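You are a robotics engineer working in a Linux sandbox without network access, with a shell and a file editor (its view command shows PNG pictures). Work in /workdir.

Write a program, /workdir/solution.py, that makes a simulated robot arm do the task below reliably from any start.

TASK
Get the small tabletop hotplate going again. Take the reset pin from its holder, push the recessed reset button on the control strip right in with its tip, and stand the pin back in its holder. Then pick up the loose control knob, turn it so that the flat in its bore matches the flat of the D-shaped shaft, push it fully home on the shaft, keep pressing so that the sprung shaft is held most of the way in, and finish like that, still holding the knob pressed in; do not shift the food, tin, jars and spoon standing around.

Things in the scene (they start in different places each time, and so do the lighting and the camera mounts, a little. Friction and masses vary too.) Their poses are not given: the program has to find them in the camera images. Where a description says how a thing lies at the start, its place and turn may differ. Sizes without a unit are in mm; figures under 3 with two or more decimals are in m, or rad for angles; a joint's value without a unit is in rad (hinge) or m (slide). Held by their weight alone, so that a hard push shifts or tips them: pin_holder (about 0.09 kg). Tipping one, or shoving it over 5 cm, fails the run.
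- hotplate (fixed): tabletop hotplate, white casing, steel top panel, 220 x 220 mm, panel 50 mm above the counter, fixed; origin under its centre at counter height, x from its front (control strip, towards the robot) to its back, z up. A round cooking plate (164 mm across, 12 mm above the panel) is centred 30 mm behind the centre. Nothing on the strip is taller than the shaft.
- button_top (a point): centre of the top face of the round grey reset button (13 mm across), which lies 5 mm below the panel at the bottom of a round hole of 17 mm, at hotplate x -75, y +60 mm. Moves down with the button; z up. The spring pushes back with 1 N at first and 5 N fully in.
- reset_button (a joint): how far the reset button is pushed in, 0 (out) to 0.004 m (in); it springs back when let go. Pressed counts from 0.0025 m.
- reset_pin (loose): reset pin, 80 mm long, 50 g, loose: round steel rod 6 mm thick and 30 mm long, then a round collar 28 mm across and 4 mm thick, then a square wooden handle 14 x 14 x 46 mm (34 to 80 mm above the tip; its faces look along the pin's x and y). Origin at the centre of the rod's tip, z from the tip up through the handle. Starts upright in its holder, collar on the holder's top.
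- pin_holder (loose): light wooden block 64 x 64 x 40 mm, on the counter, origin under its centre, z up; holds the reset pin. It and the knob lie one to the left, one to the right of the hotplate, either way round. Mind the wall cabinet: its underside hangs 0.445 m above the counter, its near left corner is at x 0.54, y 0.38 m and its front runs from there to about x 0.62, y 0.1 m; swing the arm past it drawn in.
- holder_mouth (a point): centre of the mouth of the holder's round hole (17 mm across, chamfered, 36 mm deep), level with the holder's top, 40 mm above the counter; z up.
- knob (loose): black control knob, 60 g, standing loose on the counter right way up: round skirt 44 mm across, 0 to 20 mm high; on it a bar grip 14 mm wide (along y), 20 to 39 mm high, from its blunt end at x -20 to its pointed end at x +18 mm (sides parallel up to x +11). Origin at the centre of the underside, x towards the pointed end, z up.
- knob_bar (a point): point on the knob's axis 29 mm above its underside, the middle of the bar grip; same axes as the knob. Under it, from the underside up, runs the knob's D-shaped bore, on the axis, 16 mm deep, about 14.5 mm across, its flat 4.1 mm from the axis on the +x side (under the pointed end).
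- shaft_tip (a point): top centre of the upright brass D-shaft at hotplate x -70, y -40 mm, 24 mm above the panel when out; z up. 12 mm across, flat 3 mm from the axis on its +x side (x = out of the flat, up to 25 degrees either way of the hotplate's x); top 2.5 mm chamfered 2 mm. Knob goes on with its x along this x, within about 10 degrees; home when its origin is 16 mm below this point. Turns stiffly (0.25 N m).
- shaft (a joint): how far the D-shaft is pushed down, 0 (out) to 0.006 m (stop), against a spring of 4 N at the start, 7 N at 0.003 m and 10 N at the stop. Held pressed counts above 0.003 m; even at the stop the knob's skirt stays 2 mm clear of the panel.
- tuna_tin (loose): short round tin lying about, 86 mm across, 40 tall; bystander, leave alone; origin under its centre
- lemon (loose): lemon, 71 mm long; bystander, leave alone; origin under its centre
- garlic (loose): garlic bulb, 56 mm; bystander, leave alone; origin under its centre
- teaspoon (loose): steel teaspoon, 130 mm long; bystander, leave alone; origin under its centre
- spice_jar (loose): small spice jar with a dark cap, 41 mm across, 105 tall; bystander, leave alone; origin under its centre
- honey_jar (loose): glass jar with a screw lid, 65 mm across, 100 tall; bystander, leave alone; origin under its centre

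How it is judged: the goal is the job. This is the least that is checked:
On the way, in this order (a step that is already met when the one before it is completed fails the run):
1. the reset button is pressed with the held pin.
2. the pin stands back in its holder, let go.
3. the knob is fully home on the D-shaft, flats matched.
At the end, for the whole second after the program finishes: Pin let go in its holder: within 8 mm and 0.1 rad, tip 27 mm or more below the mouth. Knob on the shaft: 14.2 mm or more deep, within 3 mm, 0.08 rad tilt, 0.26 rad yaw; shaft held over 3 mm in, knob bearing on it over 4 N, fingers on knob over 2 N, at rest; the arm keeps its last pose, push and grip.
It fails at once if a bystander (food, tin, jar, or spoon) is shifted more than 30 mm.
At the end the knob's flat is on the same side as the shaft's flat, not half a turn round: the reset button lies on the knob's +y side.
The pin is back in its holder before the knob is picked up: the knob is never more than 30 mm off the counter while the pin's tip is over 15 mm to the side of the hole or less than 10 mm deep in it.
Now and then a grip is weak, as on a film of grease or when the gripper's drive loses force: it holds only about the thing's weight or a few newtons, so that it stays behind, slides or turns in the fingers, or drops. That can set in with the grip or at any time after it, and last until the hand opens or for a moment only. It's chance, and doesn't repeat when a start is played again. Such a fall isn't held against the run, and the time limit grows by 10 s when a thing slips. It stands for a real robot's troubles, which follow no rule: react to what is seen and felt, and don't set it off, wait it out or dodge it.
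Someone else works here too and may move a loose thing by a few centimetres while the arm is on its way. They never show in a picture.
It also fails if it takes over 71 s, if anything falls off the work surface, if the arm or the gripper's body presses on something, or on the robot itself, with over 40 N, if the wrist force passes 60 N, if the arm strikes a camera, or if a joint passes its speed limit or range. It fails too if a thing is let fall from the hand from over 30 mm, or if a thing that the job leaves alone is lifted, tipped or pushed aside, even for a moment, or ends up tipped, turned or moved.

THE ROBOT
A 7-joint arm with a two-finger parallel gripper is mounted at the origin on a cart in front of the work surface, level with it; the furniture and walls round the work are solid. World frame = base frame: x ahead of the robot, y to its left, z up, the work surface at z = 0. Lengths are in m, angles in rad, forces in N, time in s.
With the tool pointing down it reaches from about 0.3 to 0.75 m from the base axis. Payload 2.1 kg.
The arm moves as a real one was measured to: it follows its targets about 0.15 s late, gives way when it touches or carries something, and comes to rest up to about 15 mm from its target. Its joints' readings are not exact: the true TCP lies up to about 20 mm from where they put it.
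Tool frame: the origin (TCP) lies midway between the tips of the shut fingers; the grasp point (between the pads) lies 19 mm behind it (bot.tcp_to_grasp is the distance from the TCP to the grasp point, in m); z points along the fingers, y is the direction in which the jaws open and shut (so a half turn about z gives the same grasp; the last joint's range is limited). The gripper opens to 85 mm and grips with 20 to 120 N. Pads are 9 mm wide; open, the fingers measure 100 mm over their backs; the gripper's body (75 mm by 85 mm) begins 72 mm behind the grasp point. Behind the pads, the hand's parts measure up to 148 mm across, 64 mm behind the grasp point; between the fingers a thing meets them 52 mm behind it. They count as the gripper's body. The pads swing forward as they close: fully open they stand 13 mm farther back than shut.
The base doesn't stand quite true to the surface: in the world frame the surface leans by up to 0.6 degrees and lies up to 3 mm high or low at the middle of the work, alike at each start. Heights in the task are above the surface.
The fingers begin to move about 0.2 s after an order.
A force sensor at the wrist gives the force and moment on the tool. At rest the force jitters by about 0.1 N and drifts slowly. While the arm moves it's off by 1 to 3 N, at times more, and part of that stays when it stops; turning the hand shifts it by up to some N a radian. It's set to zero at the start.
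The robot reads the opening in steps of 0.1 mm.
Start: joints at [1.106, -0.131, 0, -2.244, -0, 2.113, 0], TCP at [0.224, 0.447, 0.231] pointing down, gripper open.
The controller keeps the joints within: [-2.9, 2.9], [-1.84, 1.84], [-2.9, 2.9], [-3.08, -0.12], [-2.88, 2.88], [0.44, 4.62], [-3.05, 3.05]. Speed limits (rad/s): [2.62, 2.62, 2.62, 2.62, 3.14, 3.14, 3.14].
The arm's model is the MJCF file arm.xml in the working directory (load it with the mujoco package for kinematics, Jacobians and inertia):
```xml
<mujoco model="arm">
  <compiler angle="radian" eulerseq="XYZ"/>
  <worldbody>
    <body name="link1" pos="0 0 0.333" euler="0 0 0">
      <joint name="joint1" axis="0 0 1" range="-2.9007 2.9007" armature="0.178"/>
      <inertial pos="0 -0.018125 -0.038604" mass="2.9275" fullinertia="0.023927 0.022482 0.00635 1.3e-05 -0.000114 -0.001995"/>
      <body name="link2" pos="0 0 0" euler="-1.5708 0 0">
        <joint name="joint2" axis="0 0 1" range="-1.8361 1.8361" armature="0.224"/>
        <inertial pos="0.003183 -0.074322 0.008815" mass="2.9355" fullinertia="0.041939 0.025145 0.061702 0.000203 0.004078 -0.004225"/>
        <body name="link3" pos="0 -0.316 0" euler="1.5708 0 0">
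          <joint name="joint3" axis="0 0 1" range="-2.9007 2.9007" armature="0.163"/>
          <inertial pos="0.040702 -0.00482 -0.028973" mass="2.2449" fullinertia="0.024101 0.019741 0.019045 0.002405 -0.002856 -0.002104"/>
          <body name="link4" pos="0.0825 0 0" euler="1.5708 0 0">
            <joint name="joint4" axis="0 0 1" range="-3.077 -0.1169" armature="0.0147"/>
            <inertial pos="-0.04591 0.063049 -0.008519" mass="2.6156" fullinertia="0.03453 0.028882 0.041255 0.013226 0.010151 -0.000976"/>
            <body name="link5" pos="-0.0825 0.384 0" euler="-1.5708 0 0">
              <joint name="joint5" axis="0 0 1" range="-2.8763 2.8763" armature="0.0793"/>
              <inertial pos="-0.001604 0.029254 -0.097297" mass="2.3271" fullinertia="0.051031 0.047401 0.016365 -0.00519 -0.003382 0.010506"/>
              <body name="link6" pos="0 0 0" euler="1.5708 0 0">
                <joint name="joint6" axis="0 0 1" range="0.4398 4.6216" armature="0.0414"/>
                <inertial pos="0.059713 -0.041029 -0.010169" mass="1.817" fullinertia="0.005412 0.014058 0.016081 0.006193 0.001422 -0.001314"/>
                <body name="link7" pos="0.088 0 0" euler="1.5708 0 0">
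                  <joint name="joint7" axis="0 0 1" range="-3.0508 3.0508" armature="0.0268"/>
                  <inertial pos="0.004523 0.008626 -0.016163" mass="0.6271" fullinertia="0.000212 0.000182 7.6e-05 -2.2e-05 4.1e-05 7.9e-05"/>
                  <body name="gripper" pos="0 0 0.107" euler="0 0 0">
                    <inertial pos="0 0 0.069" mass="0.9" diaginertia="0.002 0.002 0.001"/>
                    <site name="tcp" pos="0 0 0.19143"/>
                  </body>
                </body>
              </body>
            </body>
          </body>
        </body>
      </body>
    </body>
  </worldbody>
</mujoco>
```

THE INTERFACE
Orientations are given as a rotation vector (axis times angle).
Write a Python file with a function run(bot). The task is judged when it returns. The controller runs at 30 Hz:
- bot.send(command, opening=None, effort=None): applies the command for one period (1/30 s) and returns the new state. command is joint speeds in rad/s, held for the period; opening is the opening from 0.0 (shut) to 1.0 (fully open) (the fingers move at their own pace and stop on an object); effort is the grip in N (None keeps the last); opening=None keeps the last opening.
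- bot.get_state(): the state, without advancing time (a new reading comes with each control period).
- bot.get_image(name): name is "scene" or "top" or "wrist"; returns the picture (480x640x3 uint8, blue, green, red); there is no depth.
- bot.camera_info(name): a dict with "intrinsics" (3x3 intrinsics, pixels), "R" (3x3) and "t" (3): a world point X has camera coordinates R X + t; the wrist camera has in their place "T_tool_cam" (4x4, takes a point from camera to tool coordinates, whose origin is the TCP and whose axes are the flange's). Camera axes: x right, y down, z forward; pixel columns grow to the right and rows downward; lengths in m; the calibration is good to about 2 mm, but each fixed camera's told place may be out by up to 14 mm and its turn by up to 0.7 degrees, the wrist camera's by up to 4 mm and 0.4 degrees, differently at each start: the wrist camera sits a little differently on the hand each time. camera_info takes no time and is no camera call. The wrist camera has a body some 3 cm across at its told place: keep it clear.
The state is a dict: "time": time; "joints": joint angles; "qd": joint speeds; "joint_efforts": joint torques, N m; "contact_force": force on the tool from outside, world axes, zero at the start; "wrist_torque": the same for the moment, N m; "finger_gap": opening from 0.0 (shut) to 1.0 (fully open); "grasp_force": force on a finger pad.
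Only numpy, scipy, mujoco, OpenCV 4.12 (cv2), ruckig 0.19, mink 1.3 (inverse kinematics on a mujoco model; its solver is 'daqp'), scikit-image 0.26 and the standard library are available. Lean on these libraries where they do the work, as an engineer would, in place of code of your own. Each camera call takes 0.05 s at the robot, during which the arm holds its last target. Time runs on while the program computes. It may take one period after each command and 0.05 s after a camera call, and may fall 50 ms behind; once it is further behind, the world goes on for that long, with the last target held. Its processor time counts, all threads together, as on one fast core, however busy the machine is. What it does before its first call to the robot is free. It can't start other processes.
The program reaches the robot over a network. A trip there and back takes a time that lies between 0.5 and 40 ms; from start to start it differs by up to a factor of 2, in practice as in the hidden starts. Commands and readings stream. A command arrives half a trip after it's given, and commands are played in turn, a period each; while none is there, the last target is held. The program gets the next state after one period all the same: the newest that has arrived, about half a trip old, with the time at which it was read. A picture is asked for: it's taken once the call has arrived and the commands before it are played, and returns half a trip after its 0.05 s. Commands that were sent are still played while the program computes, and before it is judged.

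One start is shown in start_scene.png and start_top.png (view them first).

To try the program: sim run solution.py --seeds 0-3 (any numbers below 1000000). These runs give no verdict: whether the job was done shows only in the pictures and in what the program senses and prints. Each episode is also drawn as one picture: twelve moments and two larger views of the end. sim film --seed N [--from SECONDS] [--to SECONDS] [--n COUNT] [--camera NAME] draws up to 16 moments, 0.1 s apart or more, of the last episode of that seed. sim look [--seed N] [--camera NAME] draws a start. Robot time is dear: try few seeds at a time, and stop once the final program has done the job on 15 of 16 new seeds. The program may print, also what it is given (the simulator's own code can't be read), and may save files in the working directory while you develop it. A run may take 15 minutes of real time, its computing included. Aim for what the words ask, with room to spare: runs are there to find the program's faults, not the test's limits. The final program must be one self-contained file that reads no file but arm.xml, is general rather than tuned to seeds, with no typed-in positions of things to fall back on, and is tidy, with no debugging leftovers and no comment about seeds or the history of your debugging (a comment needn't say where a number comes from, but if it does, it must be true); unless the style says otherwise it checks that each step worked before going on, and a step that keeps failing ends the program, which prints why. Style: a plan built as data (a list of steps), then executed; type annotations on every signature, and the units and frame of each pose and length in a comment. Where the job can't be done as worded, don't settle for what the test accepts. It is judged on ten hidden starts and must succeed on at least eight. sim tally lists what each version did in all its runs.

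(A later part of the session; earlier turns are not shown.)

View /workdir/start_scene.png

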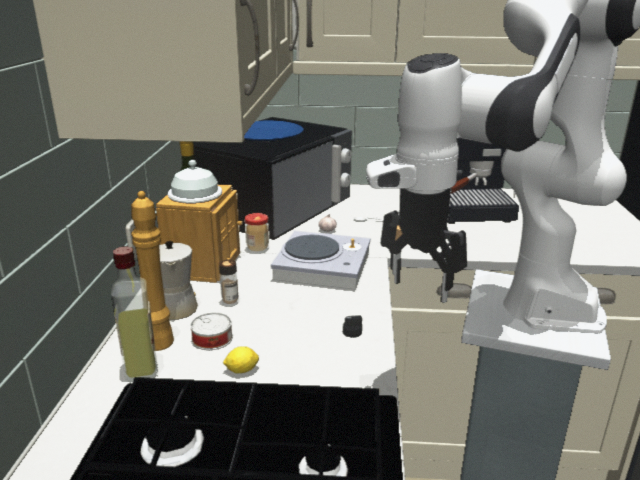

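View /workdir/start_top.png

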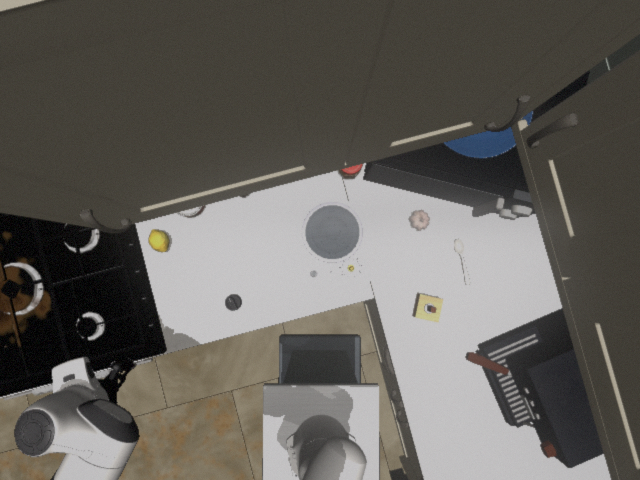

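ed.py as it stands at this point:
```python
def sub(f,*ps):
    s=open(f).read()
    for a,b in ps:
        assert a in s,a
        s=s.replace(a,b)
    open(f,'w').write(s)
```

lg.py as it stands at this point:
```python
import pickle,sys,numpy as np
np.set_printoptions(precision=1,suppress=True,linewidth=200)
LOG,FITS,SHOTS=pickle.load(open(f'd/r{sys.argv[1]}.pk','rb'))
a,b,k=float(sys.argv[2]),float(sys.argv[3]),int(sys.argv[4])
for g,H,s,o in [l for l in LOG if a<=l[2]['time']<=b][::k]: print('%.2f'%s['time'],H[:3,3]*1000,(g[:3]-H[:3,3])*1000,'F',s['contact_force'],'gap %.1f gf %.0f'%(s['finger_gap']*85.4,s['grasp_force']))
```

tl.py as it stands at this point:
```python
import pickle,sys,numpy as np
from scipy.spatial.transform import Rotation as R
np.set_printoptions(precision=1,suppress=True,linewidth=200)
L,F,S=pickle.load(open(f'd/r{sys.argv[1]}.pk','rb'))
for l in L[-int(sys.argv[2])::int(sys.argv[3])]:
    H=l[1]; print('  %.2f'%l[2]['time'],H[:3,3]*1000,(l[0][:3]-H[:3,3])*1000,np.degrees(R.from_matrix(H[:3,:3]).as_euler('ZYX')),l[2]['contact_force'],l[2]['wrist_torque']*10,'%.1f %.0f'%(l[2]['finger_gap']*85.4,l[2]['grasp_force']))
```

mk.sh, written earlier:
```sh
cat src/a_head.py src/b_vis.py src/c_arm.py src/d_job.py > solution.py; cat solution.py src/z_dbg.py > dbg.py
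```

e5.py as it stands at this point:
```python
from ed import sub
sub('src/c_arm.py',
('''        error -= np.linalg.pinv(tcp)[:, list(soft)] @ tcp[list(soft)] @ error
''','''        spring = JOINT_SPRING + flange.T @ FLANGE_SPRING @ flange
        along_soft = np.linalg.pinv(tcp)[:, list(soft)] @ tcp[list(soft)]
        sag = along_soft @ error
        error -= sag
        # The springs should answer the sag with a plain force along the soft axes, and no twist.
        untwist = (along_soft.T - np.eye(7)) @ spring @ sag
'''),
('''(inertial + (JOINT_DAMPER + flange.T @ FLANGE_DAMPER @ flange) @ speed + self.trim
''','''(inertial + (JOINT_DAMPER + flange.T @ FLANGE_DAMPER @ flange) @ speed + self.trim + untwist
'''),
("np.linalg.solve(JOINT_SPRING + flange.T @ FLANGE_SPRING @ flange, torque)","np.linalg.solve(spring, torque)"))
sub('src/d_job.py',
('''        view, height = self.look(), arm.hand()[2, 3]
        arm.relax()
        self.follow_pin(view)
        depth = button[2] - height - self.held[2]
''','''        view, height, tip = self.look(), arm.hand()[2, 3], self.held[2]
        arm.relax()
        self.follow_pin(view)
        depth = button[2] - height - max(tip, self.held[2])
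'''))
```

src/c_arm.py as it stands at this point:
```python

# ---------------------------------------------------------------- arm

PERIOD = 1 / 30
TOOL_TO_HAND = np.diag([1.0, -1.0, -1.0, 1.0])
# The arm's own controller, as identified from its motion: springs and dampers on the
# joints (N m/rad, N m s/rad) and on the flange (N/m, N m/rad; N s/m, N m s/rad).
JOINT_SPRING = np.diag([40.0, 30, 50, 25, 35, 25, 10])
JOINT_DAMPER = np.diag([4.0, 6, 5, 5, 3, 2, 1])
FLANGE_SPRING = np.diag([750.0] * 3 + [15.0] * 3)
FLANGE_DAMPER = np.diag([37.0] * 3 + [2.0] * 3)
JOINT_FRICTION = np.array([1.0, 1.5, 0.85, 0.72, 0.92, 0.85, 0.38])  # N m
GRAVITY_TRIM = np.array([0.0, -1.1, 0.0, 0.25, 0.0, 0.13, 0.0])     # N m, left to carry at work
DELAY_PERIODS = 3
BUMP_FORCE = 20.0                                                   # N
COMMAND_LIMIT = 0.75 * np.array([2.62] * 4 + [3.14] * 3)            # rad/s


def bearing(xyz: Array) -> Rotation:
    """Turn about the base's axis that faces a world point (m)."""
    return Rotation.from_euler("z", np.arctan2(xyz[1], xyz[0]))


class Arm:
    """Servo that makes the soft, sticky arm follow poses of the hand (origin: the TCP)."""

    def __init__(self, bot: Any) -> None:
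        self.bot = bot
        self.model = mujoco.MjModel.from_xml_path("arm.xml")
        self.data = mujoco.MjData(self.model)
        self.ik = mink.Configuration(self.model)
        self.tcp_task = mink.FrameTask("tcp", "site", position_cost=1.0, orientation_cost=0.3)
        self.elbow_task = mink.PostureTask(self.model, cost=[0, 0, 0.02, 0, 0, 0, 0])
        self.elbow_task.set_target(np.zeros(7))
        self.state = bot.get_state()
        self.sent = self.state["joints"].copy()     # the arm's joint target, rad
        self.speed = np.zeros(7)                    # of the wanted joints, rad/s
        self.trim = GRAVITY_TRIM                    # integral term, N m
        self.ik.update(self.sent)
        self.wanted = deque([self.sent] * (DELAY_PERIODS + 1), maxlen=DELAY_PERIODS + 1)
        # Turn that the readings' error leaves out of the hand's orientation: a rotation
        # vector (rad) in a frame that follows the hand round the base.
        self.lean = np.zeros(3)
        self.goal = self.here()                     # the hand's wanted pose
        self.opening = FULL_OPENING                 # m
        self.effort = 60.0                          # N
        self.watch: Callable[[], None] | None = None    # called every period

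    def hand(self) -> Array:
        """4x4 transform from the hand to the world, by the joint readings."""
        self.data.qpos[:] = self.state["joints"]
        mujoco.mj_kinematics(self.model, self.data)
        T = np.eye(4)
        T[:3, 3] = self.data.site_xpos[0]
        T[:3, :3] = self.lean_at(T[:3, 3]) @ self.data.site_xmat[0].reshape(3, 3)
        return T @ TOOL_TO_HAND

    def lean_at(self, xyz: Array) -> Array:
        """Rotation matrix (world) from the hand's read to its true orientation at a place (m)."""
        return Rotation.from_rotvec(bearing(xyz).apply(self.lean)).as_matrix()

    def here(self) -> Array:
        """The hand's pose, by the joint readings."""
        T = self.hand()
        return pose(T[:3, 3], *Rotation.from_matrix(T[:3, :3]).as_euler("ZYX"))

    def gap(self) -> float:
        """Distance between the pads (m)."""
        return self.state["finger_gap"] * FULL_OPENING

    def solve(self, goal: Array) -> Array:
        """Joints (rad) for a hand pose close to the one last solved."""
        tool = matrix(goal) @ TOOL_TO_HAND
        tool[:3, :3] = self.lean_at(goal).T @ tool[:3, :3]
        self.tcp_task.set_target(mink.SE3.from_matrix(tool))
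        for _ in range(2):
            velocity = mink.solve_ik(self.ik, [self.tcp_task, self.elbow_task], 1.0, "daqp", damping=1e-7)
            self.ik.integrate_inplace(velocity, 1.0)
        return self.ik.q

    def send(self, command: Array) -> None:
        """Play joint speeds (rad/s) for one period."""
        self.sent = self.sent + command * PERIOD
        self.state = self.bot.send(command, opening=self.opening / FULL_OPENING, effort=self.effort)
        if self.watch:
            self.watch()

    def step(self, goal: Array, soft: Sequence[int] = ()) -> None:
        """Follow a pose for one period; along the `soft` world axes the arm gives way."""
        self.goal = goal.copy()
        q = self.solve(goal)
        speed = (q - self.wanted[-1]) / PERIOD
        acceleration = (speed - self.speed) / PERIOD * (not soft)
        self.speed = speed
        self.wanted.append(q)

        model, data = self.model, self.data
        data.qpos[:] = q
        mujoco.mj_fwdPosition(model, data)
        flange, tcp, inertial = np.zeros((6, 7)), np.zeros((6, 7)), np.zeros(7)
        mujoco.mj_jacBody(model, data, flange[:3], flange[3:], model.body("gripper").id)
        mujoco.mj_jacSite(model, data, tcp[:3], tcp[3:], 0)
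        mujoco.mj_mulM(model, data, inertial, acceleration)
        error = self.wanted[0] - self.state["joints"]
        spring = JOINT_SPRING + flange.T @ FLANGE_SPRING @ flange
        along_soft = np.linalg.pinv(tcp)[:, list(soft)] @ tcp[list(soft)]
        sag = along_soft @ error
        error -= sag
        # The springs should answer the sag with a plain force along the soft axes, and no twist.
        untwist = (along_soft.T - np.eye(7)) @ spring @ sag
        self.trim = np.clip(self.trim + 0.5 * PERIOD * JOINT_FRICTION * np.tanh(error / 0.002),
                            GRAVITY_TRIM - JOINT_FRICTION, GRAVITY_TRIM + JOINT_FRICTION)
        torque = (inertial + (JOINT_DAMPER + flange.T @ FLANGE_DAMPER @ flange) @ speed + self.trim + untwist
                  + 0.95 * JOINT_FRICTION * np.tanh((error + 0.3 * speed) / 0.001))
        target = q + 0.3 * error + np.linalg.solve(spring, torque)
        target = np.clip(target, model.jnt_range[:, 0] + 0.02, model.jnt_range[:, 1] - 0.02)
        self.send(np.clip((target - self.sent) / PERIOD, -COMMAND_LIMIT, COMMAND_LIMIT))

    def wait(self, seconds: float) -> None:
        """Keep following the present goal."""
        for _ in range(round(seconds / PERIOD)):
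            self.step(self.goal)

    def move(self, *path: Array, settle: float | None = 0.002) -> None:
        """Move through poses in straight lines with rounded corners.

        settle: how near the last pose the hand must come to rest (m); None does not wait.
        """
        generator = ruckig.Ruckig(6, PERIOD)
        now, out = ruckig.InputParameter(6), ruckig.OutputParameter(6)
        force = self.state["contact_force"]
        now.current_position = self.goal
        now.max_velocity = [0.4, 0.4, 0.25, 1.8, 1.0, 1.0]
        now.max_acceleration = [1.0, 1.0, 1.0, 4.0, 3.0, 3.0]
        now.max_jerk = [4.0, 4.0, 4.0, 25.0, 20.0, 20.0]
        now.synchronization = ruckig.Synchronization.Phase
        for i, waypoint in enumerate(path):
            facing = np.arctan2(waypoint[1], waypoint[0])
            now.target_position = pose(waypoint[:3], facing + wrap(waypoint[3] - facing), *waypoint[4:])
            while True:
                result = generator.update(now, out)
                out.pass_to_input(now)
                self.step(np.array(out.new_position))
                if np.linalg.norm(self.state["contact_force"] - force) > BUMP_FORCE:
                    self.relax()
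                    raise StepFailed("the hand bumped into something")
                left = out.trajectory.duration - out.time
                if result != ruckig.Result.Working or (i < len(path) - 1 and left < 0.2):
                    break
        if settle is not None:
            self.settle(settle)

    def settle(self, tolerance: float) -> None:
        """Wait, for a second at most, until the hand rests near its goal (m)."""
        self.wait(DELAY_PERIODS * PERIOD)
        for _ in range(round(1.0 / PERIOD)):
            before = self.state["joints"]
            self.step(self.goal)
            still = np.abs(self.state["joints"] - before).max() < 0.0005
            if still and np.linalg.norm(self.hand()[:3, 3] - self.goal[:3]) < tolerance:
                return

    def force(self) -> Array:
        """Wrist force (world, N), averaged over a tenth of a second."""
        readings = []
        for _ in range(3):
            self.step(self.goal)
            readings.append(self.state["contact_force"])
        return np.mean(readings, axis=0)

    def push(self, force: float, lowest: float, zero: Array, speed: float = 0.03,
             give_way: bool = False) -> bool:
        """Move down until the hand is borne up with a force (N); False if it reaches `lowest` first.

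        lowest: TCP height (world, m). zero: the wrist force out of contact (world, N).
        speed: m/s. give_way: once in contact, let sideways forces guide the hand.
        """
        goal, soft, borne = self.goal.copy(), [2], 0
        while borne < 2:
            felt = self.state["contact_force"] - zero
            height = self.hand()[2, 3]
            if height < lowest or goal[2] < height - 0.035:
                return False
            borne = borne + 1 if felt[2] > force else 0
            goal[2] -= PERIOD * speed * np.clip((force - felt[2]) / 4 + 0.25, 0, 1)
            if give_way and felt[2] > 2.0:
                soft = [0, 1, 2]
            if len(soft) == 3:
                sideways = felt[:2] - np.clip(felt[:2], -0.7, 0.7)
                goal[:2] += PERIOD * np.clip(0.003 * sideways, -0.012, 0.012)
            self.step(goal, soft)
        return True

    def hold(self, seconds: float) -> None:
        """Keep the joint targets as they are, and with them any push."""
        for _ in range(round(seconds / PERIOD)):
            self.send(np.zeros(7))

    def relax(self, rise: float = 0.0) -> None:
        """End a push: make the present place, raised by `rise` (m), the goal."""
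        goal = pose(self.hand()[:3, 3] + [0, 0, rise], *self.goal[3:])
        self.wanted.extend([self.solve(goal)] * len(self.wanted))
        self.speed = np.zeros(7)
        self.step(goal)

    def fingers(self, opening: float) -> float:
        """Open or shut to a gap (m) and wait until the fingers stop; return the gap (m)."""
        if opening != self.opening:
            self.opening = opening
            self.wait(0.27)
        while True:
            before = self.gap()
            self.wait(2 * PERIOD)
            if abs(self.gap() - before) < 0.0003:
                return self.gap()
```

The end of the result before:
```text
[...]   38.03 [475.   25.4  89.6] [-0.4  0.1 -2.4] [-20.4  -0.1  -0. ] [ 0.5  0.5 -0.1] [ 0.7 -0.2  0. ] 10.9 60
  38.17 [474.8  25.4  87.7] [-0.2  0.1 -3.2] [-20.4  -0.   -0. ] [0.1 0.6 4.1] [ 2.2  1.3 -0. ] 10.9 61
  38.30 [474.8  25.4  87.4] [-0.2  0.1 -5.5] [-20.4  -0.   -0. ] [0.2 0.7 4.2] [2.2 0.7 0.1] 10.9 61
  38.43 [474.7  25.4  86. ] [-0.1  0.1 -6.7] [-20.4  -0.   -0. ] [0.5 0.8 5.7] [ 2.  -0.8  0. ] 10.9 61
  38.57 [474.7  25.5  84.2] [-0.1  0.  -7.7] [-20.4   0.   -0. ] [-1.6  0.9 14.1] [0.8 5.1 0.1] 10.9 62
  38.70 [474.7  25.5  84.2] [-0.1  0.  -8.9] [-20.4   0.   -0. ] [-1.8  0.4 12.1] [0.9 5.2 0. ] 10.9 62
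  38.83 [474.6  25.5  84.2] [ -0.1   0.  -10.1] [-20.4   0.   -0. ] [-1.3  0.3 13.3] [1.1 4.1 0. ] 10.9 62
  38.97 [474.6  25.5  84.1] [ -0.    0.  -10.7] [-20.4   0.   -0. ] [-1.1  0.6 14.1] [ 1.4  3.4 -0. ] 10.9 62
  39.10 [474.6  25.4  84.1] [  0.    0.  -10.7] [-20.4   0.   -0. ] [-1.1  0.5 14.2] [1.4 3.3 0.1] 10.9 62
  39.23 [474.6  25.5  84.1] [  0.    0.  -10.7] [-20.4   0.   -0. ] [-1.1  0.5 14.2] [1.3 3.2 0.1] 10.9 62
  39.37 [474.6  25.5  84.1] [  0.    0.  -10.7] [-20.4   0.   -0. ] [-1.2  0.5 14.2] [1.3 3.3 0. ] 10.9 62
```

```bash
cd /workdir && cat > e6.py <<'EOF'
from ed import sub
sub('src/c_arm.py',
('''        along_soft = np.linalg.pinv(tcp)[:, list(soft)] @ tcp[list(soft)]
        sag = along_soft @ error
        error -= sag
        # The springs should answer the sag with a plain force along the soft axes, and no twist.
        untwist = (along_soft.T - np.eye(7)) @ spring @ sag
''','''        inverse = np.linalg.pinv(tcp)
        error -= inverse[:, list(soft)] @ tcp[list(soft)] @ error
        # Pressing by a lowered goal, the springs would also twist the hand and push it sideways.
        rise = inverse[:, 2]
        untwist = load * (spring @ rise / (rise @ spring @ rise) - tcp[2])
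'''),
('''    def step(self, goal: Array, soft: Sequence[int] = ()) -> None:
        """Follow a pose for one period; along the `soft` world axes the arm gives way."""''',
'''    def step(self, goal: Array, soft: Sequence[int] = (), load: float = 0.0) -> None:
        """Follow a pose for one period; along the `soft` world axes the arm gives way.

        load: the force (N) with which the hand presses down.
        """'''),
("            self.step(goal, soft)\n","            self.step(goal, soft, np.clip(felt[2] - 1.0, 0.0, force))\n"))
EOF
python e6.py; sh mk.sh; sim run dbg.py --seeds 102; python lg.py 56352 17.3 19.0 3; python tl.py 56352 80 4
```

```text
seed 102: ran (40.92 s, 0.64 s of it while the program computed)
  peaks (forces smoothed over 0.04 s; joint_speed as a share of its limit): {'wrist_N': 14.45, 'joint_speed': 0.42}; upsets: ['knob was moved 26 mm at 27.0 s']
  printed:
    0.0 s: locate done
    2.0 s: calibrate done
    4.4 s: survey done
    12.6 s: take_pin done
    the pin pushed the button 4.6 mm in
    18.7 s: press_button done
    24.1 s: return_pin done
    25.6 s: confirm_pin done
    33.6 s: take_knob done
    the knob is 20.0 mm below where the shaft's tip was, pressed with 14.5 N and gripped with 62 N
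    39.6 s: fit_knob done
    tag 56352 lean [16.1 44.5  0. ] hotplate [550.1  58.7   8.4 -83.3] shaft -20 knob [ 419.8 -258.3    6.4] 4 holder [453.3 292.8  48.7]
    support brate 0.92 held_knob 0.83 held_pin 1.00 holder 0.86 knob 0.79 pin 0.76 shaft 0.94 ey 0.54
seed 102 drawn, picture: /workdir/pics/film_47_102.png
1 run
17.32 [481.2 126.2 101.5] [ 0.6 -0.2 -0.7] F [ 0.3  0.4 -0.2] gap 12.7 gf 58
17.42 [481.3 126.2 101.4] [ 0.5 -0.2 -3. ] F [ 0.3  0.5 -0.2] gap 12.7 gf 58
17.52 [481.4 126.3  99.4] [ 0.4 -0.3 -3.6] F [ 0.   0.3 -0.3] gap 12.7 gf 58
17.62 [481.2 126.3  96. ] [ 0.6 -0.3 -2.7] F [ 0.7 -0.  -0.4] gap 12.7 gf 58
17.72 [481.2 126.4  92.7] [ 0.5 -0.4 -1.9] F [-0.1  0.1 -0.7] gap 12.7 gf 58
17.82 [481.5 126.5  89.9] [ 0.3 -0.5 -1.5] F [0.2 0.7 0. ] gap 12.7 gf 58
17.92 [481.8 126.6  87.6] [-0.  -0.6 -1.8] F [-0.2 -0.   1.8] gap 12.7 gf 58
18.02 [482.1 126.7  86.5] [-0.4 -0.7 -3.1] F [-0.3 -0.1  2.6] gap 12.7 gf 58
18.12 [482.  126.7  85.5] [-0.3 -0.7 -4.7] F [-0.2  0.4  3.9] gap 12.7 gf 58
18.22 [482.  126.7  84.4] [-0.2 -0.7 -6. ] F [-0.5  0.4  6.5] gap 12.7 gf 58
18.32 [482.  126.7  84.1] [-0.2 -0.7 -6.3] F [-0.9  0.3  8.2] gap 12.7 gf 58
18.42 [481.9 126.7  84.1] [-0.1 -0.6 -6.3] F [-0.3  0.8  8.4] gap 12.7 gf 59
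18.52 [481.9 126.7  84.1] [-0.1 -0.6 -6.3] F [-0.4  0.8  8.5] gap 12.7 gf 59
18.62 [481.9 126.7  84.1] [-0.1 -0.6 -6.3] F [-0.4  0.8  8.5] gap 12.7 gf 59
18.77 [482.1 126.7  84.2] [-0.1 -0.   0.1] F [-1.2  0.3  7.8] gap 12.7 gf 59
18.88 [483.2 127.   85.8] [-1.3 -0.3  1.4] F [-0.3  0.4  3.2] gap 12.7 gf 58
18.98 [483.2 126.8  89.9] [-1.2 -0.2  6.1] F [ 0.6  0.4 -1.1] gap 12.7 gf 58
  36.98 [475.8  24.8 111.1] [ 0.2 -0.2 -1.9] [-20.6  -0.    0.1] [ 0.4  0.2 -0.1] [0.5 0.1 0. ] 10.9 60
  37.11 [475.4  24.6 109.4] [ 0.6 -0.  -2.8] [-20.6   0.    0. ] [ 0.6  0.3 -0.3] [ 0.5  0.2 -0. ] 10.9 60
  37.24 [475.3  24.5 105.9] [ 0.7  0.2 -2. ] [-20.5   0.1  -0. ] [ 0.7  0.6 -0.7] [0.5 0.2 0.1] 10.9 60
  37.38 [475.7  24.5 102.5] [ 0.3  0.1 -1.3] [-20.5   0.1  -0. ] [ 0.4  0.4 -0.7] [ 0.5  0.2 -0.1] 10.9 60
  37.51 [476.2  24.6  99.8] [-0.2  0.  -1.3] [-20.5   0.   -0. ] [ 0.7  0.8 -0.4] [ 0.8 -0.1  0.1] 10.9 60
  37.64 [476.3  24.6  97.3] [-0.3  0.  -1.4] [-20.5  -0.    0. ] [0.4 0.  0. ] [ 1.1 -0.3 -0. ] 10.9 60
  37.77 [476.3  24.7  94.8] [-0.3 -0.  -1.6] [-20.4  -0.1   0. ] [ 0.4  0.7 -0.3] [ 1.4 -0.4 -0. ] 10.9 60
  37.91 [476.3  24.7  92.4] [-0.3 -0.1 -1.8] [-20.4  -0.1   0.1] [0.9 0.9 0.2] [ 1.7 -0.7  0.1] 10.9 60
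  38.04 [476.2  24.8  90. ] [ 0.1 -0.   0.5] [-20.4  -0.    0. ] [ 1.2  0.8 -0.6] [ 3.8 -2.7  0.1] 10.9 60
  38.17 [476.2  24.9  89.5] [ 0.1 -0.2 -1.7] [-20.4  -0.    0. ] [0.6 0.1 0.1] [ 1.3 -0.4  0. ] 10.9 60
  38.31 [476.5  24.8  88.2] [-0.2 -0.1 -3.1] [-20.4  -0.   -0. ] [-0.8  0.6  3.2] [2.  2.9 0.2] 10.9 61
  38.44 [476.3  24.8  87.7] [-0.  -0.1 -5.2] [-20.4  -0.   -0. ] [-0.1  1.   4.1] [2.  0.9 0.1] 10.9 61
  38.58 [476.3  24.8  86.4] [-0.  -0.1 -6.6] [-20.4   0.   -0. ] [-0.1  1.   5.5] [1.7 0.8 0.1] 10.9 61
  38.71 [476.3  24.8  84.6] [ 0.  -0.1 -7.5] [-20.4   0.   -0. ] [-0.2  1.   7.2] [ 2.2  1.2 -0. ] 10.9 61
  38.84 [476.3  24.8  84.4] [-0.  -0.1 -9.3] [-20.4   0.   -0. ] [-1.6  0.8 12.4] [2.3 5.5 0.2] 10.9 62
  38.98 [476.2  24.8  84.3] [  0.1  -0.1 -10.4] [-20.4   0.   -0. ] [-1.2  0.8 13.6] [2.  4.2 0. ] 10.9 62
  39.11 [476.2  24.8  84.3] [  0.1  -0.1 -11. ] [-20.4   0.   -0. ] [-1.   0.8 14. ] [2.1 3.9 0.1] 10.9 62
  39.24 [476.2  24.8  84.3] [  0.1  -0.1 -11. ] [-20.4   0.   -0. ] [-0.9  0.8 14.2] [2.2 3.7 0. ] 10.9 62
  39.38 [476.2  24.8  84.3] [  0.1  -0.1 -11. ] [-20.4   0.   -0. ] [-0.9  0.8 14.2] [2.1 3.7 0. ] 10.9 62
  39.51 [476.2  24.8  84.3] [  0.1  -0.1 -11. ] [-20.4   0.   -0. ] [-1.   0.9 14.2] [2.1 3.6 0. ] 10.9 62
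```

```bash
cd /workdir && awk 'length>120' solution.py; sim run solution.py --seeds 104-107
```

```text
seed 104: ran (60.93 s, 0.61 s of it while the program computed)
  peaks (forces smoothed over 0.04 s; joint_speed as a share of its limit): {'wrist_N': 14.46, 'joint_speed': 0.43}
  printed:
    0.0 s: locate done
    2.1 s: calibrate done
    4.6 s: survey done
    12.6 s: take_pin done
    the pin pushed the button 4.5 mm in
    19.3 s: press_button done
    25.0 s: return_pin done
    26.6 s: confirm_pin done
    34.4 s: take_knob failed: the grip on the knob is weak
    36.1 s: regain_knob done
    44.0 s: take_knob failed: the grip on the knob is weak
    45.7 s: regain_knob done
    53.6 s: take_knob done
    the knob is 20.0 mm below where the shaft's tip was, pressed with 15.1 N and gripped with 62 N
    59.6 s: fit_knob done
seed 105: ran (40.47 s, 0.58 s of it while the program computed)
  peaks (forces smoothed over 0.04 s; joint_speed as a share of its limit): {'wrist_N': 13.11, 'joint_speed': 0.48}; upsets: ['knob was moved 29 mm at 27.1 s']
  printed:
    0.0 s: locate done
    2.1 s: calibrate done
    4.6 s: survey done
    12.7 s: take_pin done
    the pin pushed the button 4.5 mm in
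    19.0 s: press_button done
    24.4 s: return_pin done
    25.7 s: confirm_pin done
    33.5 s: take_knob done
    the knob is 19.8 mm below where the shaft's tip was, pressed with 14.3 N and gripped with 62 N
    39.2 s: fit_knob done
seed 106: ran (57.19 s, 0.58 s of it while the program computed)
  peaks (forces smoothed over 0.04 s; joint_speed as a share of its limit): {'wrist_N': 13.87, 'joint_speed': 0.42}
  printed:
    0.0 s: locate done
    2.2 s: calibrate done
    4.6 s: survey done
    12.6 s: take_pin done
    the pin pushed the button 4.6 mm in
    19.0 s: press_button done
    24.4 s: return_pin done
    26.0 s: confirm_pin done
    34.2 s: take_knob done
    37.2 s: fit_knob failed: the knob moved in the fingers
    41.7 s: regain_knob done
    50.0 s: take_knob done
    the knob is 19.9 mm below where the shaft's tip was, pressed with 14.7 N and gripped with 62 N
    55.9 s: fit_knob done
seed 107: ran (51.22 s, 0.79 s of it while the program computed)
  peaks (forces smoothed over 0.04 s; joint_speed as a share of its limit): {'wrist_N': 14.48, 'joint_speed': 0.71}
  printed:
    0.0 s: locate done
    2.1 s: calibrate done
    4.7 s: survey done
    the pin slid -20 mm in the fingers
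    13.6 s: take_pin failed: the grip on the pin is weak
    22.7 s: take_pin done
    the pin pushed the button 4.6 mm in
    29.0 s: press_button done
    34.4 s: return_pin done
    35.9 s: confirm_pin done
    44.0 s: take_knob done
    the knob is 19.8 mm below where the shaft's tip was, pressed with 14.4 N and gripped with 62 N
    49.9 s: fit_knob done
seed 104 drawn, picture: /workdir/pics/film_51_104.png
seed 105 drawn, picture: /workdir/pics/film_51_105.png
seed 106 drawn, picture: /workdir/pics/film_51_106.png
seed 107 drawn, picture: /workdir/pics/film_51_107.png
4 run
```

```bash
cd /workdir && cat > ends.py <<'EOF'
import sys,cv2,glob,numpy as np,os
T=[]
for s in sys.argv[1:]:
    f=max(glob.glob(f'pics/film_*_{s}.png'),key=os.path.getmtime); im=cv2.imread(f)[675:].copy()
    cv2.putText(im,s,(10,60),0,1.2,(0,255,255),2); T.append(cv2.resize(im,(900,338),interpolation=cv2.INTER_AREA))
cv2.imwrite('m.png',np.vstack([np.hstack(T[i:i+2]) for i in range(0,len(T),2)]))
EOF
python ends.py 104 105 106 107
```

View /workdir/m.png

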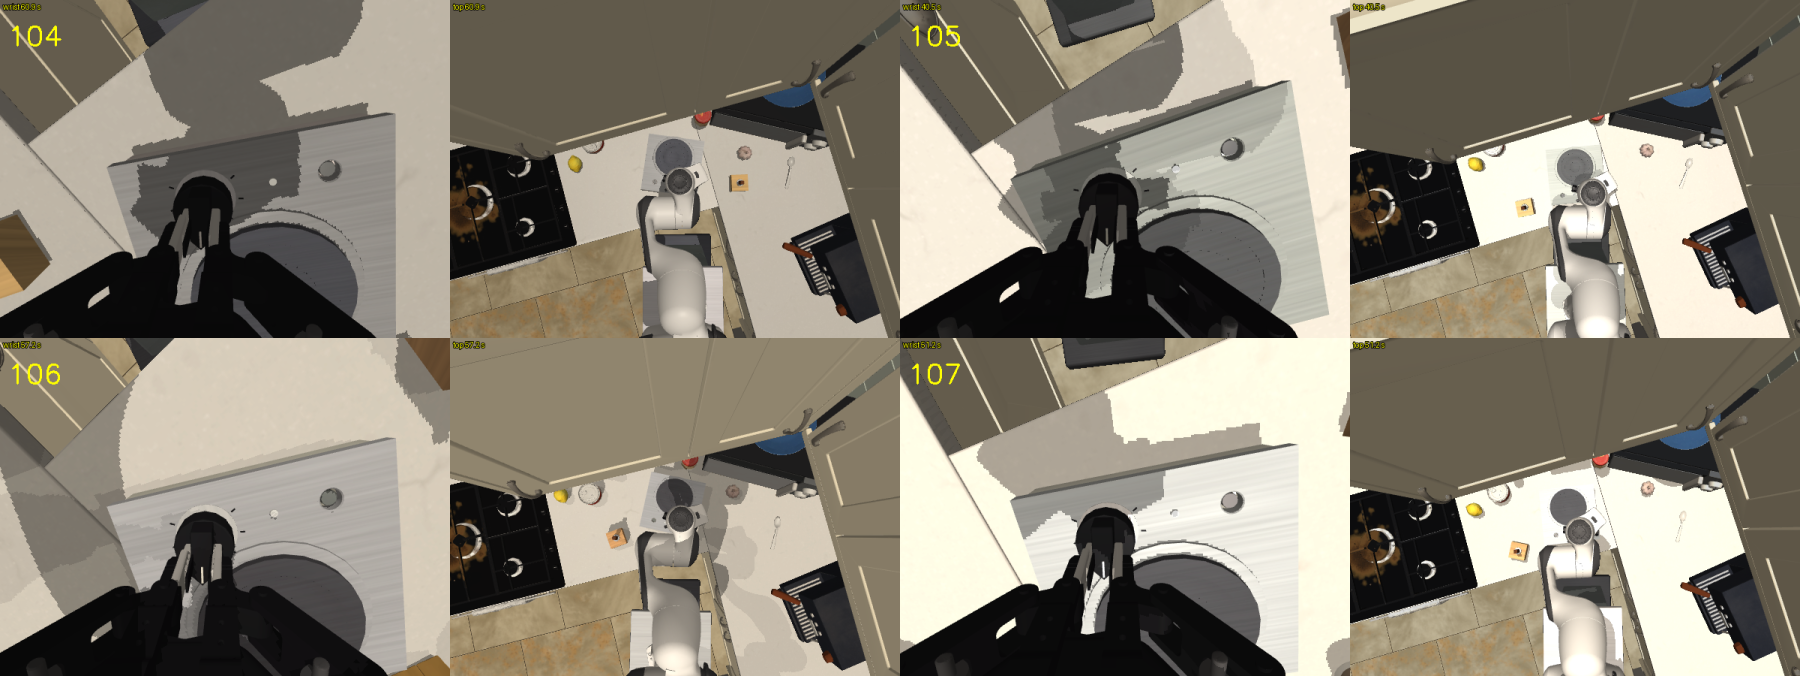

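```bash
cd /workdir && sim run solution.py --seeds 108-111
```

```text
seed 108: ran (40.91 s, 0.57 s of it while the program computed)
  peaks (forces smoothed over 0.04 s; joint_speed as a share of its limit): {'wrist_N': 13.77, 'joint_speed': 0.59}; upsets: ['knob was moved 27 mm at 4.3 s']
  printed:
    0.0 s: locate done
    2.4 s: calibrate done
    4.8 s: survey done
    12.7 s: take_pin done
    the pin pushed the button 4.5 mm in
    19.0 s: press_button done
    24.4 s: return_pin done
    25.9 s: confirm_pin done
    33.5 s: take_knob done
    the knob is 19.9 mm below where the shaft's tip was, pressed with 14.5 N and gripped with 62 N
    39.6 s: fit_knob done
seed 109: ran (52.13 s, 0.87 s of it while the program computed)
  peaks (forces smoothed over 0.04 s; joint_speed as a share of its limit): {'wrist_N': 13.97, 'joint_speed': 0.43}
  printed:
    0.0 s: locate done
    2.0 s: calibrate done
    4.7 s: survey done
    14.0 s: take_pin failed: the grip on the pin is weak
    22.6 s: take_pin done
    the pin pushed the button 4.5 mm in
    29.5 s: press_button done
    35.5 s: return_pin done
    37.0 s: confirm_pin done
    44.9 s: take_knob done
    the knob is 20.4 mm below where the shaft's tip was, pressed with 14.5 N and gripped with 62 N
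    50.8 s: fit_knob done
seed 110: ran (41.59 s, 0.59 s of it while the program computed)
  peaks (forces smoothed over 0.04 s; joint_speed as a share of its limit): {'wrist_N': 13.95, 'joint_speed': 0.43}
  printed:
    0.0 s: locate done
    2.2 s: calibrate done
    4.7 s: survey done
    12.9 s: take_pin done
    the pin pushed the button 4.5 mm in
    19.7 s: press_button done
    25.3 s: return_pin done
    26.5 s: confirm_pin done
    34.2 s: take_knob done
    the knob is 19.8 mm below where the shaft's tip was, pressed with 14.9 N and gripped with 62 N
    40.3 s: fit_knob done
seed 111: ran (44.83 s, 0.57 s of it while the program computed)
  peaks (forces smoothed over 0.04 s; joint_speed as a share of its limit): {'wrist_N': 13.52, 'joint_speed': 0.54}
  printed:
    0.0 s: locate done
    3.8 s: calibrate done
    7.5 s: survey done
    15.4 s: take_pin done
    the pin pushed the button 4.6 mm in
    22.4 s: press_button done
    28.1 s: return_pin done
    29.4 s: confirm_pin done
    37.6 s: take_knob done
    the knob is 20.1 mm below where the shaft's tip was, pressed with 14.4 N and gripped with 62 N
    43.5 s: fit_knob done
seed 108 drawn, picture: /workdir/pics/film_55_108.png
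seed 109 drawn, picture: /workdir/pics/film_55_109.png
seed 110 drawn, picture: /workdir/pics/film_55_110.png
seed 111 drawn, picture: /workdir/pics/film_55_111.png
4 run
```

```bash
cd /workdir && sim run solution.py --seeds 112-115
```

```text
seed 112: ran (41.81 s, 0.57 s of it while the program computed)
  peaks (forces smoothed over 0.04 s; joint_speed as a share of its limit): {'wrist_N': 13.56, 'joint_speed': 0.45}
  printed:
    0.0 s: locate done
    2.0 s: calibrate done
    4.6 s: survey done
    12.6 s: take_pin done
    the pin pushed the button 4.5 mm in
    19.4 s: press_button done
    25.3 s: return_pin done
    26.9 s: confirm_pin done
    34.5 s: take_knob done
    the knob is 19.8 mm below where the shaft's tip was, pressed with 14.5 N and gripped with 62 N
    40.5 s: fit_knob done
seed 113: ran (41.58 s, 0.58 s of it while the program computed)
  peaks (forces smoothed over 0.04 s; joint_speed as a share of its limit): {'wrist_N': 13.79, 'joint_speed': 0.51}
  printed:
    0.0 s: locate done
    2.4 s: calibrate done
    4.6 s: survey done
    12.8 s: take_pin done
    the pin pushed the button 4.4 mm in
    19.3 s: press_button done
    24.8 s: return_pin done
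    26.1 s: confirm_pin done
    34.2 s: take_knob done
    the knob is 19.7 mm below where the shaft's tip was, pressed with 14.2 N and gripped with 62 N
    40.3 s: fit_knob done
seed 114: ran (42.08 s, 0.57 s of it while the program computed)
  peaks (forces smoothed over 0.04 s; joint_speed as a share of its limit): {'wrist_N': 13.83, 'joint_speed': 0.44}
  printed:
    0.0 s: locate done
    2.4 s: calibrate done
    5.0 s: survey done
    13.0 s: take_pin done
    the pin pushed the button 4.5 mm in
    19.5 s: press_button done
    25.1 s: return_pin done
    26.4 s: confirm_pin done
    34.4 s: take_knob done
    the knob is 19.8 mm below where the shaft's tip was, pressed with 14.5 N and gripped with 62 N
    40.8 s: fit_knob done
seed 115: ran (40.57 s, 0.57 s of it while the program computed)
  peaks (forces smoothed over 0.04 s; joint_speed as a share of its limit): {'wrist_N': 13.98, 'joint_speed': 0.42}
  printed:
    0.0 s: locate done
    2.0 s: calibrate done
    4.5 s: survey done
    12.5 s: take_pin done
    the pin pushed the button 4.5 mm in
    18.8 s: press_button done
    24.1 s: return_pin done
    25.6 s: confirm_pin done
    33.3 s: take_knob done
    the knob is 19.9 mm below where the shaft's tip was, pressed with 14.4 N and gripped with 62 N
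    39.3 s: fit_knob done
seed 112 drawn, picture: /workdir/pics/film_59_112.png
seed 113 drawn, picture: /workdir/pics/film_59_113.png
seed 114 drawn, picture: /workdir/pics/film_59_114.png
seed 115 drawn, picture: /workdir/pics/film_59_115.png
4 run
```

```bash
cd /workdir && sim run solution.py --seeds 116-119; python ends.py 108 109 110 111 112 113 114 115 116 117 118 119
```

View /workdir/m.png

```text
seed 116: ran (42.96 s, 0.62 s of it while the program computed)
  peaks (forces smoothed over 0.04 s; joint_speed as a share of its limit): {'wrist_N': 13.61, 'joint_speed': 0.46}
  printed:
    0.0 s: locate done
    2.0 s: calibrate done
    4.5 s: survey done
    12.8 s: take_pin done
    the pin pushed the button 4.5 mm in
    19.8 s: press_button done
    25.8 s: return_pin done
    27.2 s: confirm_pin done
    35.4 s: take_knob done
    the knob is 20.2 mm below where the shaft's tip was, pressed with 14.4 N and gripped with 62 N
    41.6 s: fit_knob done
seed 117: ran (40.59 s, 0.59 s of it while the program computed)
  peaks (forces smoothed over 0.04 s; joint_speed as a share of its limit): {'wrist_N': 14.73, 'joint_speed': 0.43}; upsets: ['knob was moved 29 mm at 1.6 s']
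  printed:
    0.0 s: locate done
    2.1 s: calibrate done
    4.7 s: survey done
    12.9 s: take_pin done
    the pin pushed the button 4.5 mm in
    19.2 s: press_button done
    24.6 s: return_pin done
    26.0 s: confirm_pin done
    33.7 s: take_knob done
    the knob is 19.8 mm below where the shaft's tip was, pressed with 14.5 N and gripped with 62 N
    39.3 s: fit_knob done
seed 118: ran (51.45 s, 0.9 s of it while the program computed)
  peaks (forces smoothed over 0.04 s; joint_speed as a share of its limit): {'wrist_N': 13.59, 'joint_speed': 0.49}; upsets: ['knob was moved 15 mm at 0.9 s']
  printed:
    0.0 s: locate done
    2.4 s: calibrate done
    4.9 s: survey done
    the pin slid -5 mm in the fingers
    13.5 s: take_pin failed: the grip on the pin is weak
    22.3 s: take_pin done
    the pin pushed the button 4.5 mm in
    28.9 s: press_button done
    34.5 s: return_pin done
    36.0 s: confirm_pin done
    44.0 s: take_knob done
    the knob is 19.7 mm below where the shaft's tip was, pressed with 14.5 N and gripped with 62 N
    50.1 s: fit_knob done
seed 119: ran (42.32 s, 0.62 s of it while the program computed)
  peaks (forces smoothed over 0.04 s; joint_speed as a share of its limit): {'wrist_N': 13.95, 'joint_speed': 0.6}; upsets: ['knob was moved 27 mm at 1.2 s']
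  printed:
    0.0 s: locate done
    2.1 s: calibrate done
    4.6 s: survey done
    12.6 s: take_pin done
    the pin pushed the button 4.5 mm in
    19.5 s: press_button done
    25.3 s: return_pin done
    26.9 s: confirm_pin done
    35.0 s: take_knob done
    the knob is 20.1 mm below where the shaft's tip was, pressed with 14.4 N and gripped with 62 N
    41.0 s: fit_knob done
seed 116 drawn, picture: /workdir/pics/film_63_116.png
seed 117 drawn, picture: /workdir/pics/film_63_117.png
seed 118 drawn, picture: /workdir/pics/film_63_118.png
seed 119 drawn, picture: /workdir/pics/film_63_119.png
4 run
```

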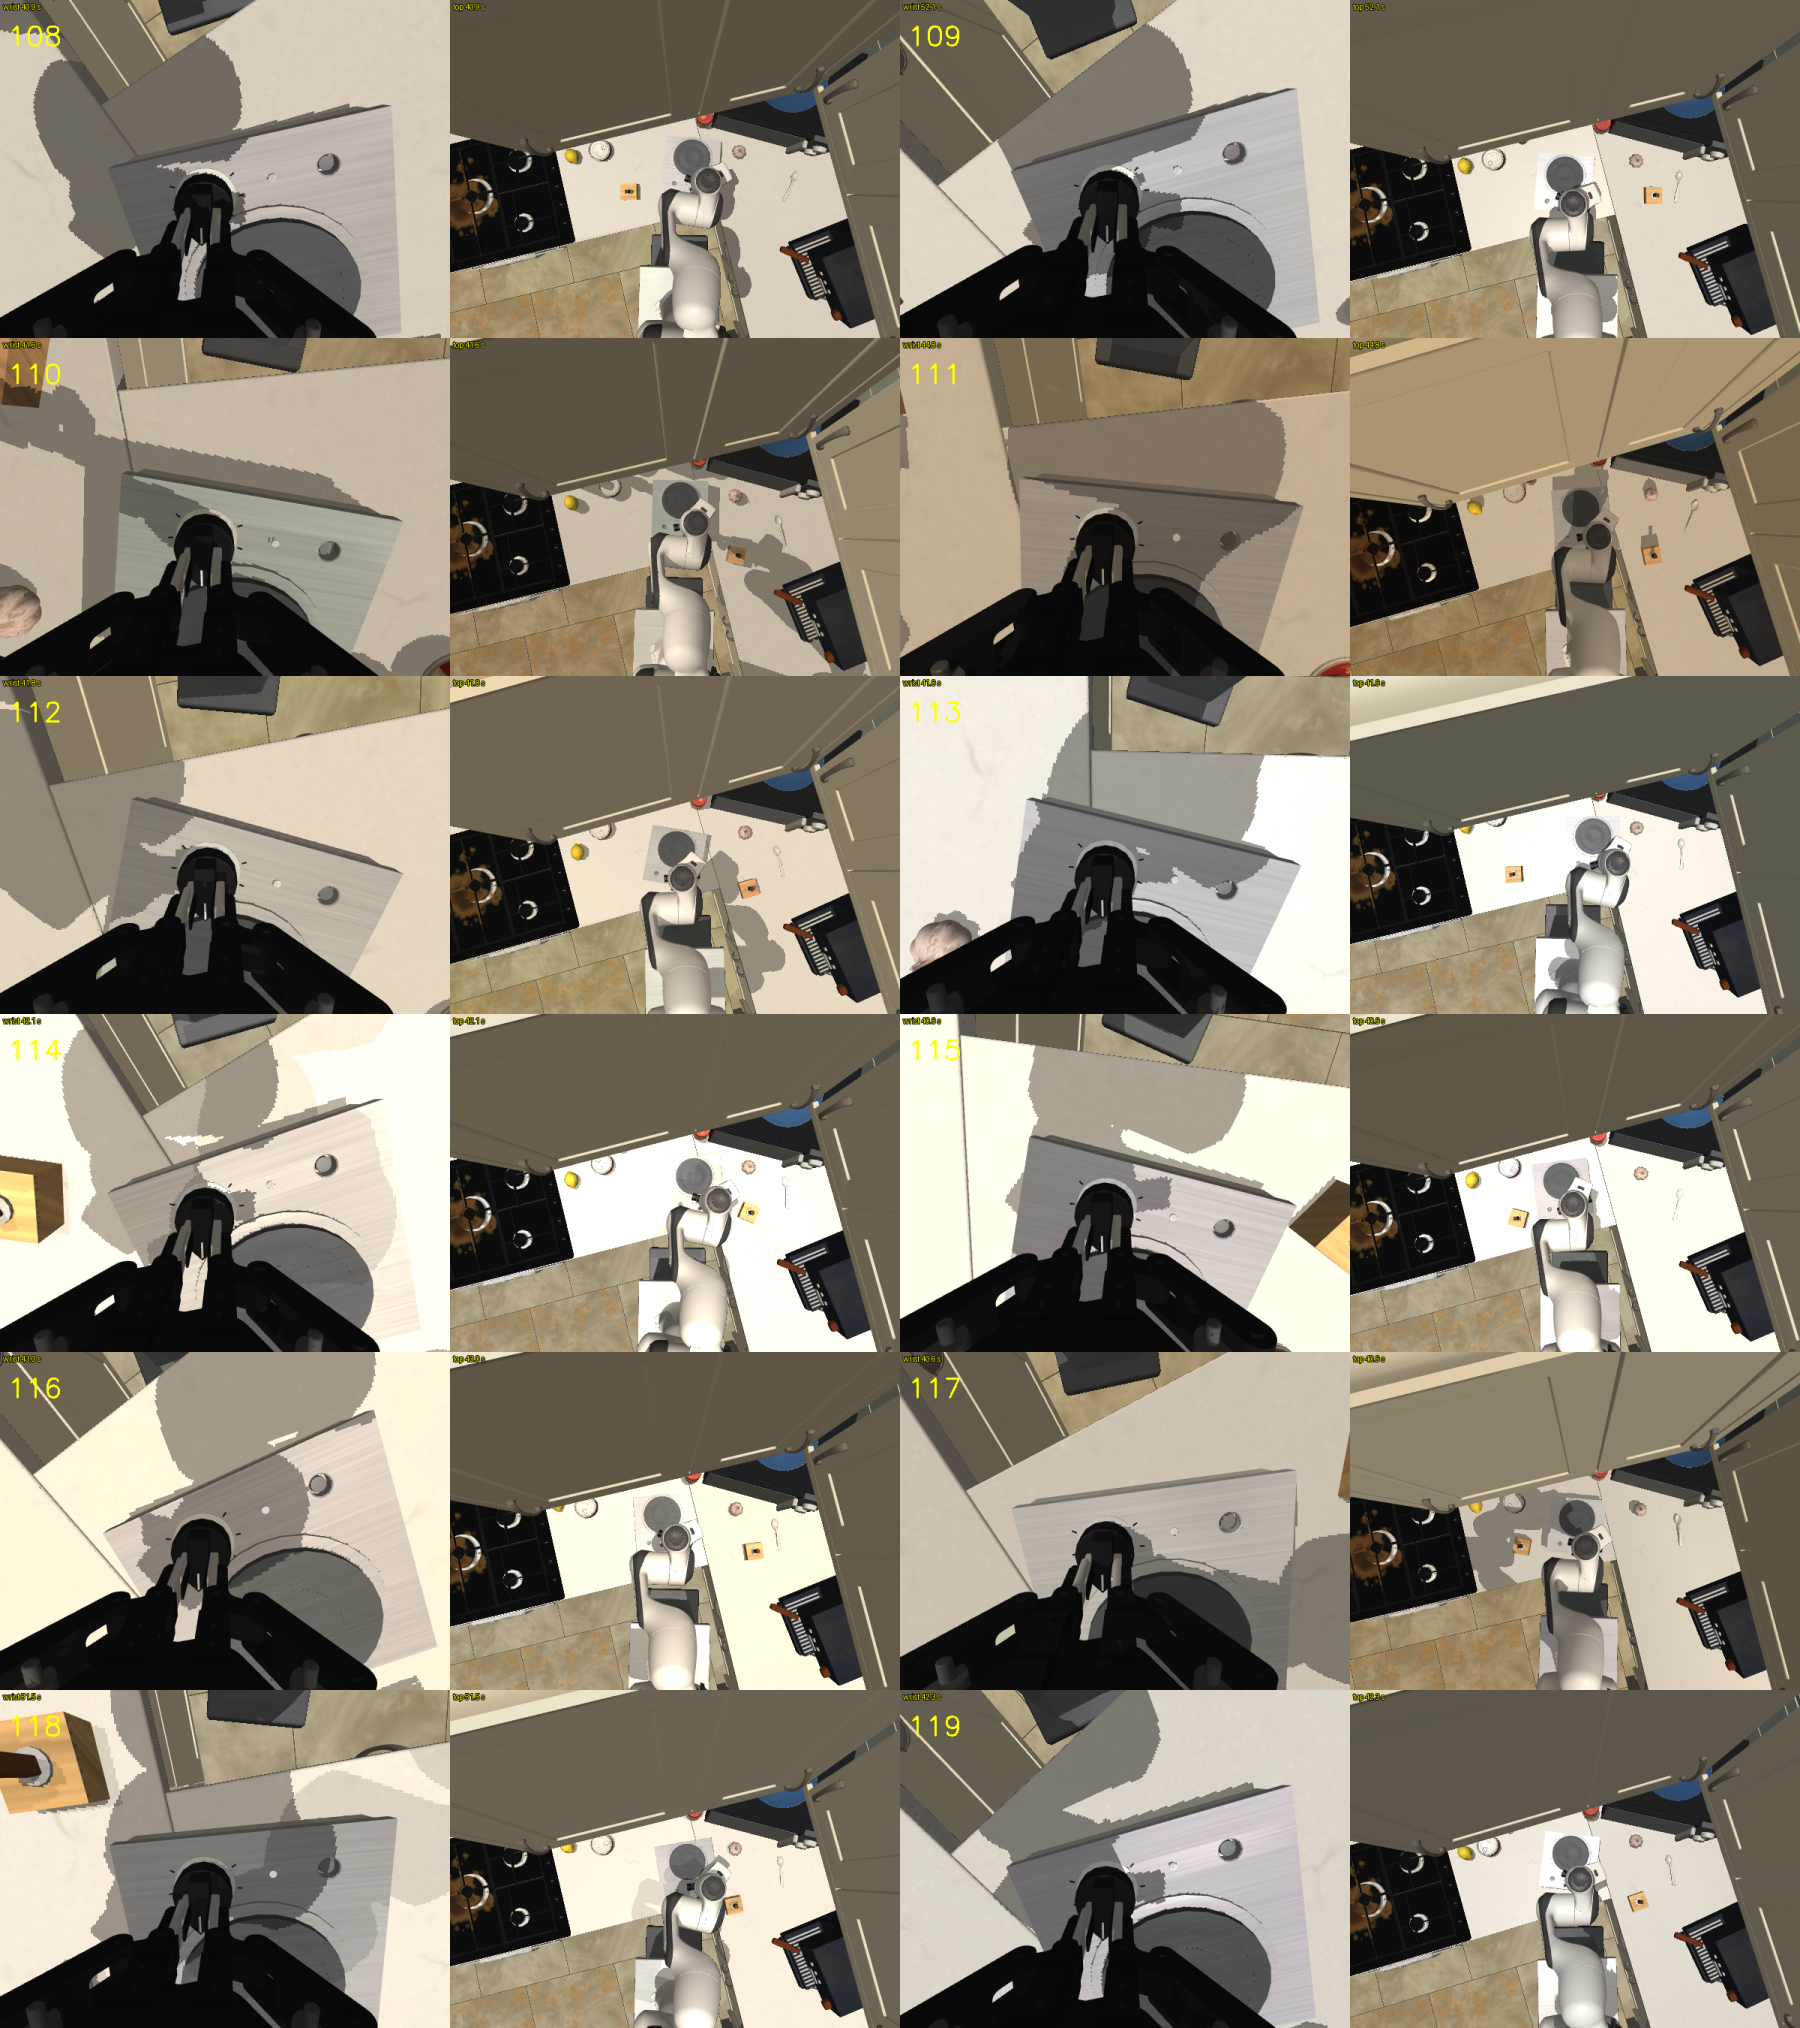

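```bash
cd /workdir && sim tally | tail -14; grep -n -i "seed\|debug\|dbg\|pickle\|open(" solution.py; wc -l solution.py; python - <<'EOF'
import ast
src=open('solution.py').read(); t=ast.parse(src)
for n in ast.walk(t):
    if isinstance(n,ast.FunctionDef):
        if n.returns is None or any(a.annotation is None for a in n.args.args if a.arg!='self'): print('unannotated',n.name)
import re
for n in t.body:
    if isinstance(n,ast.Assign):
        for x in ast.walk(n.targets[0]):
            if isinstance(x,ast.Name) and len(re.findall(r'\b%s\b'%x.id,src))<2: print('unused',x.id)
EOF
grep -n "SHAFT_FORCE = \|SHAFT_TRAVEL" solution.py
```

```text
versions 1-9: 27 runs
version 10, drop.py: 3 runs, on seeds 1-2,5; peak wrist force 49 N, highest fall 46 mm, largest shift of a thing to be left alone 0 mm
version 11, drop.py: 2 runs, on seeds 1,5; peak wrist force 22 N, highest fall 54 mm, largest shift of a thing to be left alone 0 mm
version 12, drop.py: 4 runs, on seeds 2-4,6; peak wrist force 15 N, highest fall 57 mm, largest shift of a thing to be left alone 0 mm
version 13, dbg.py: 1 runs, on seeds 20; peak wrist force 7 N, highest fall 0 mm, largest shift of a thing to be left alone 0 mm
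version 14, weak.py: 1 runs, on seeds 20; peak wrist force 14 N, highest fall 0 mm, largest shift of a thing to be left alone 0 mm
version 15, weak.py: 1 runs, on seeds 20; peak wrist force 14 N, highest fall 2 mm, largest shift of a thing to be left alone 0 mm
version 16, weak.py: 1 runs, on seeds 11; peak wrist force 16 N, highest fall 0 mm, largest shift of a thing to be left alone 0 mm
version 17, solution.py: 4 runs, on seeds 100-103; peak wrist force 15 N, highest fall 0 mm, largest shift of a thing to be left alone 0 mm
version 18, dbg.py: 1 runs, on seeds 102; peak wrist force 14 N, highest fall 0 mm, largest shift of a thing to be left alone 0 mm
version 19, dbg.py: 1 runs, on seeds 102; peak wrist force 14 N, highest fall 0 mm, largest shift of a thing to be left alone 0 mm
version 20, dbg.py: 1 runs, on seeds 102; peak wrist force 14 N, highest fall 0 mm, largest shift of a thing to be left alone 0 mm
version 21, solution.py as it stands: 16 runs, on seeds 104-119; peak wrist force 15 N, highest fall 0 mm, largest shift of a thing to be left alone 0 mm
1220 solution.py
97:SHAFT_TRAVEL = 0.006
608:SHAFT_FORCE = 14.0          # N; the shaft is at its stop at 10
1157:            pushed = arm.push(SHAFT_FORCE, level - BORE_DEPTH - SHAFT_TRAVEL - 0.006, zero, 0.02)
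```

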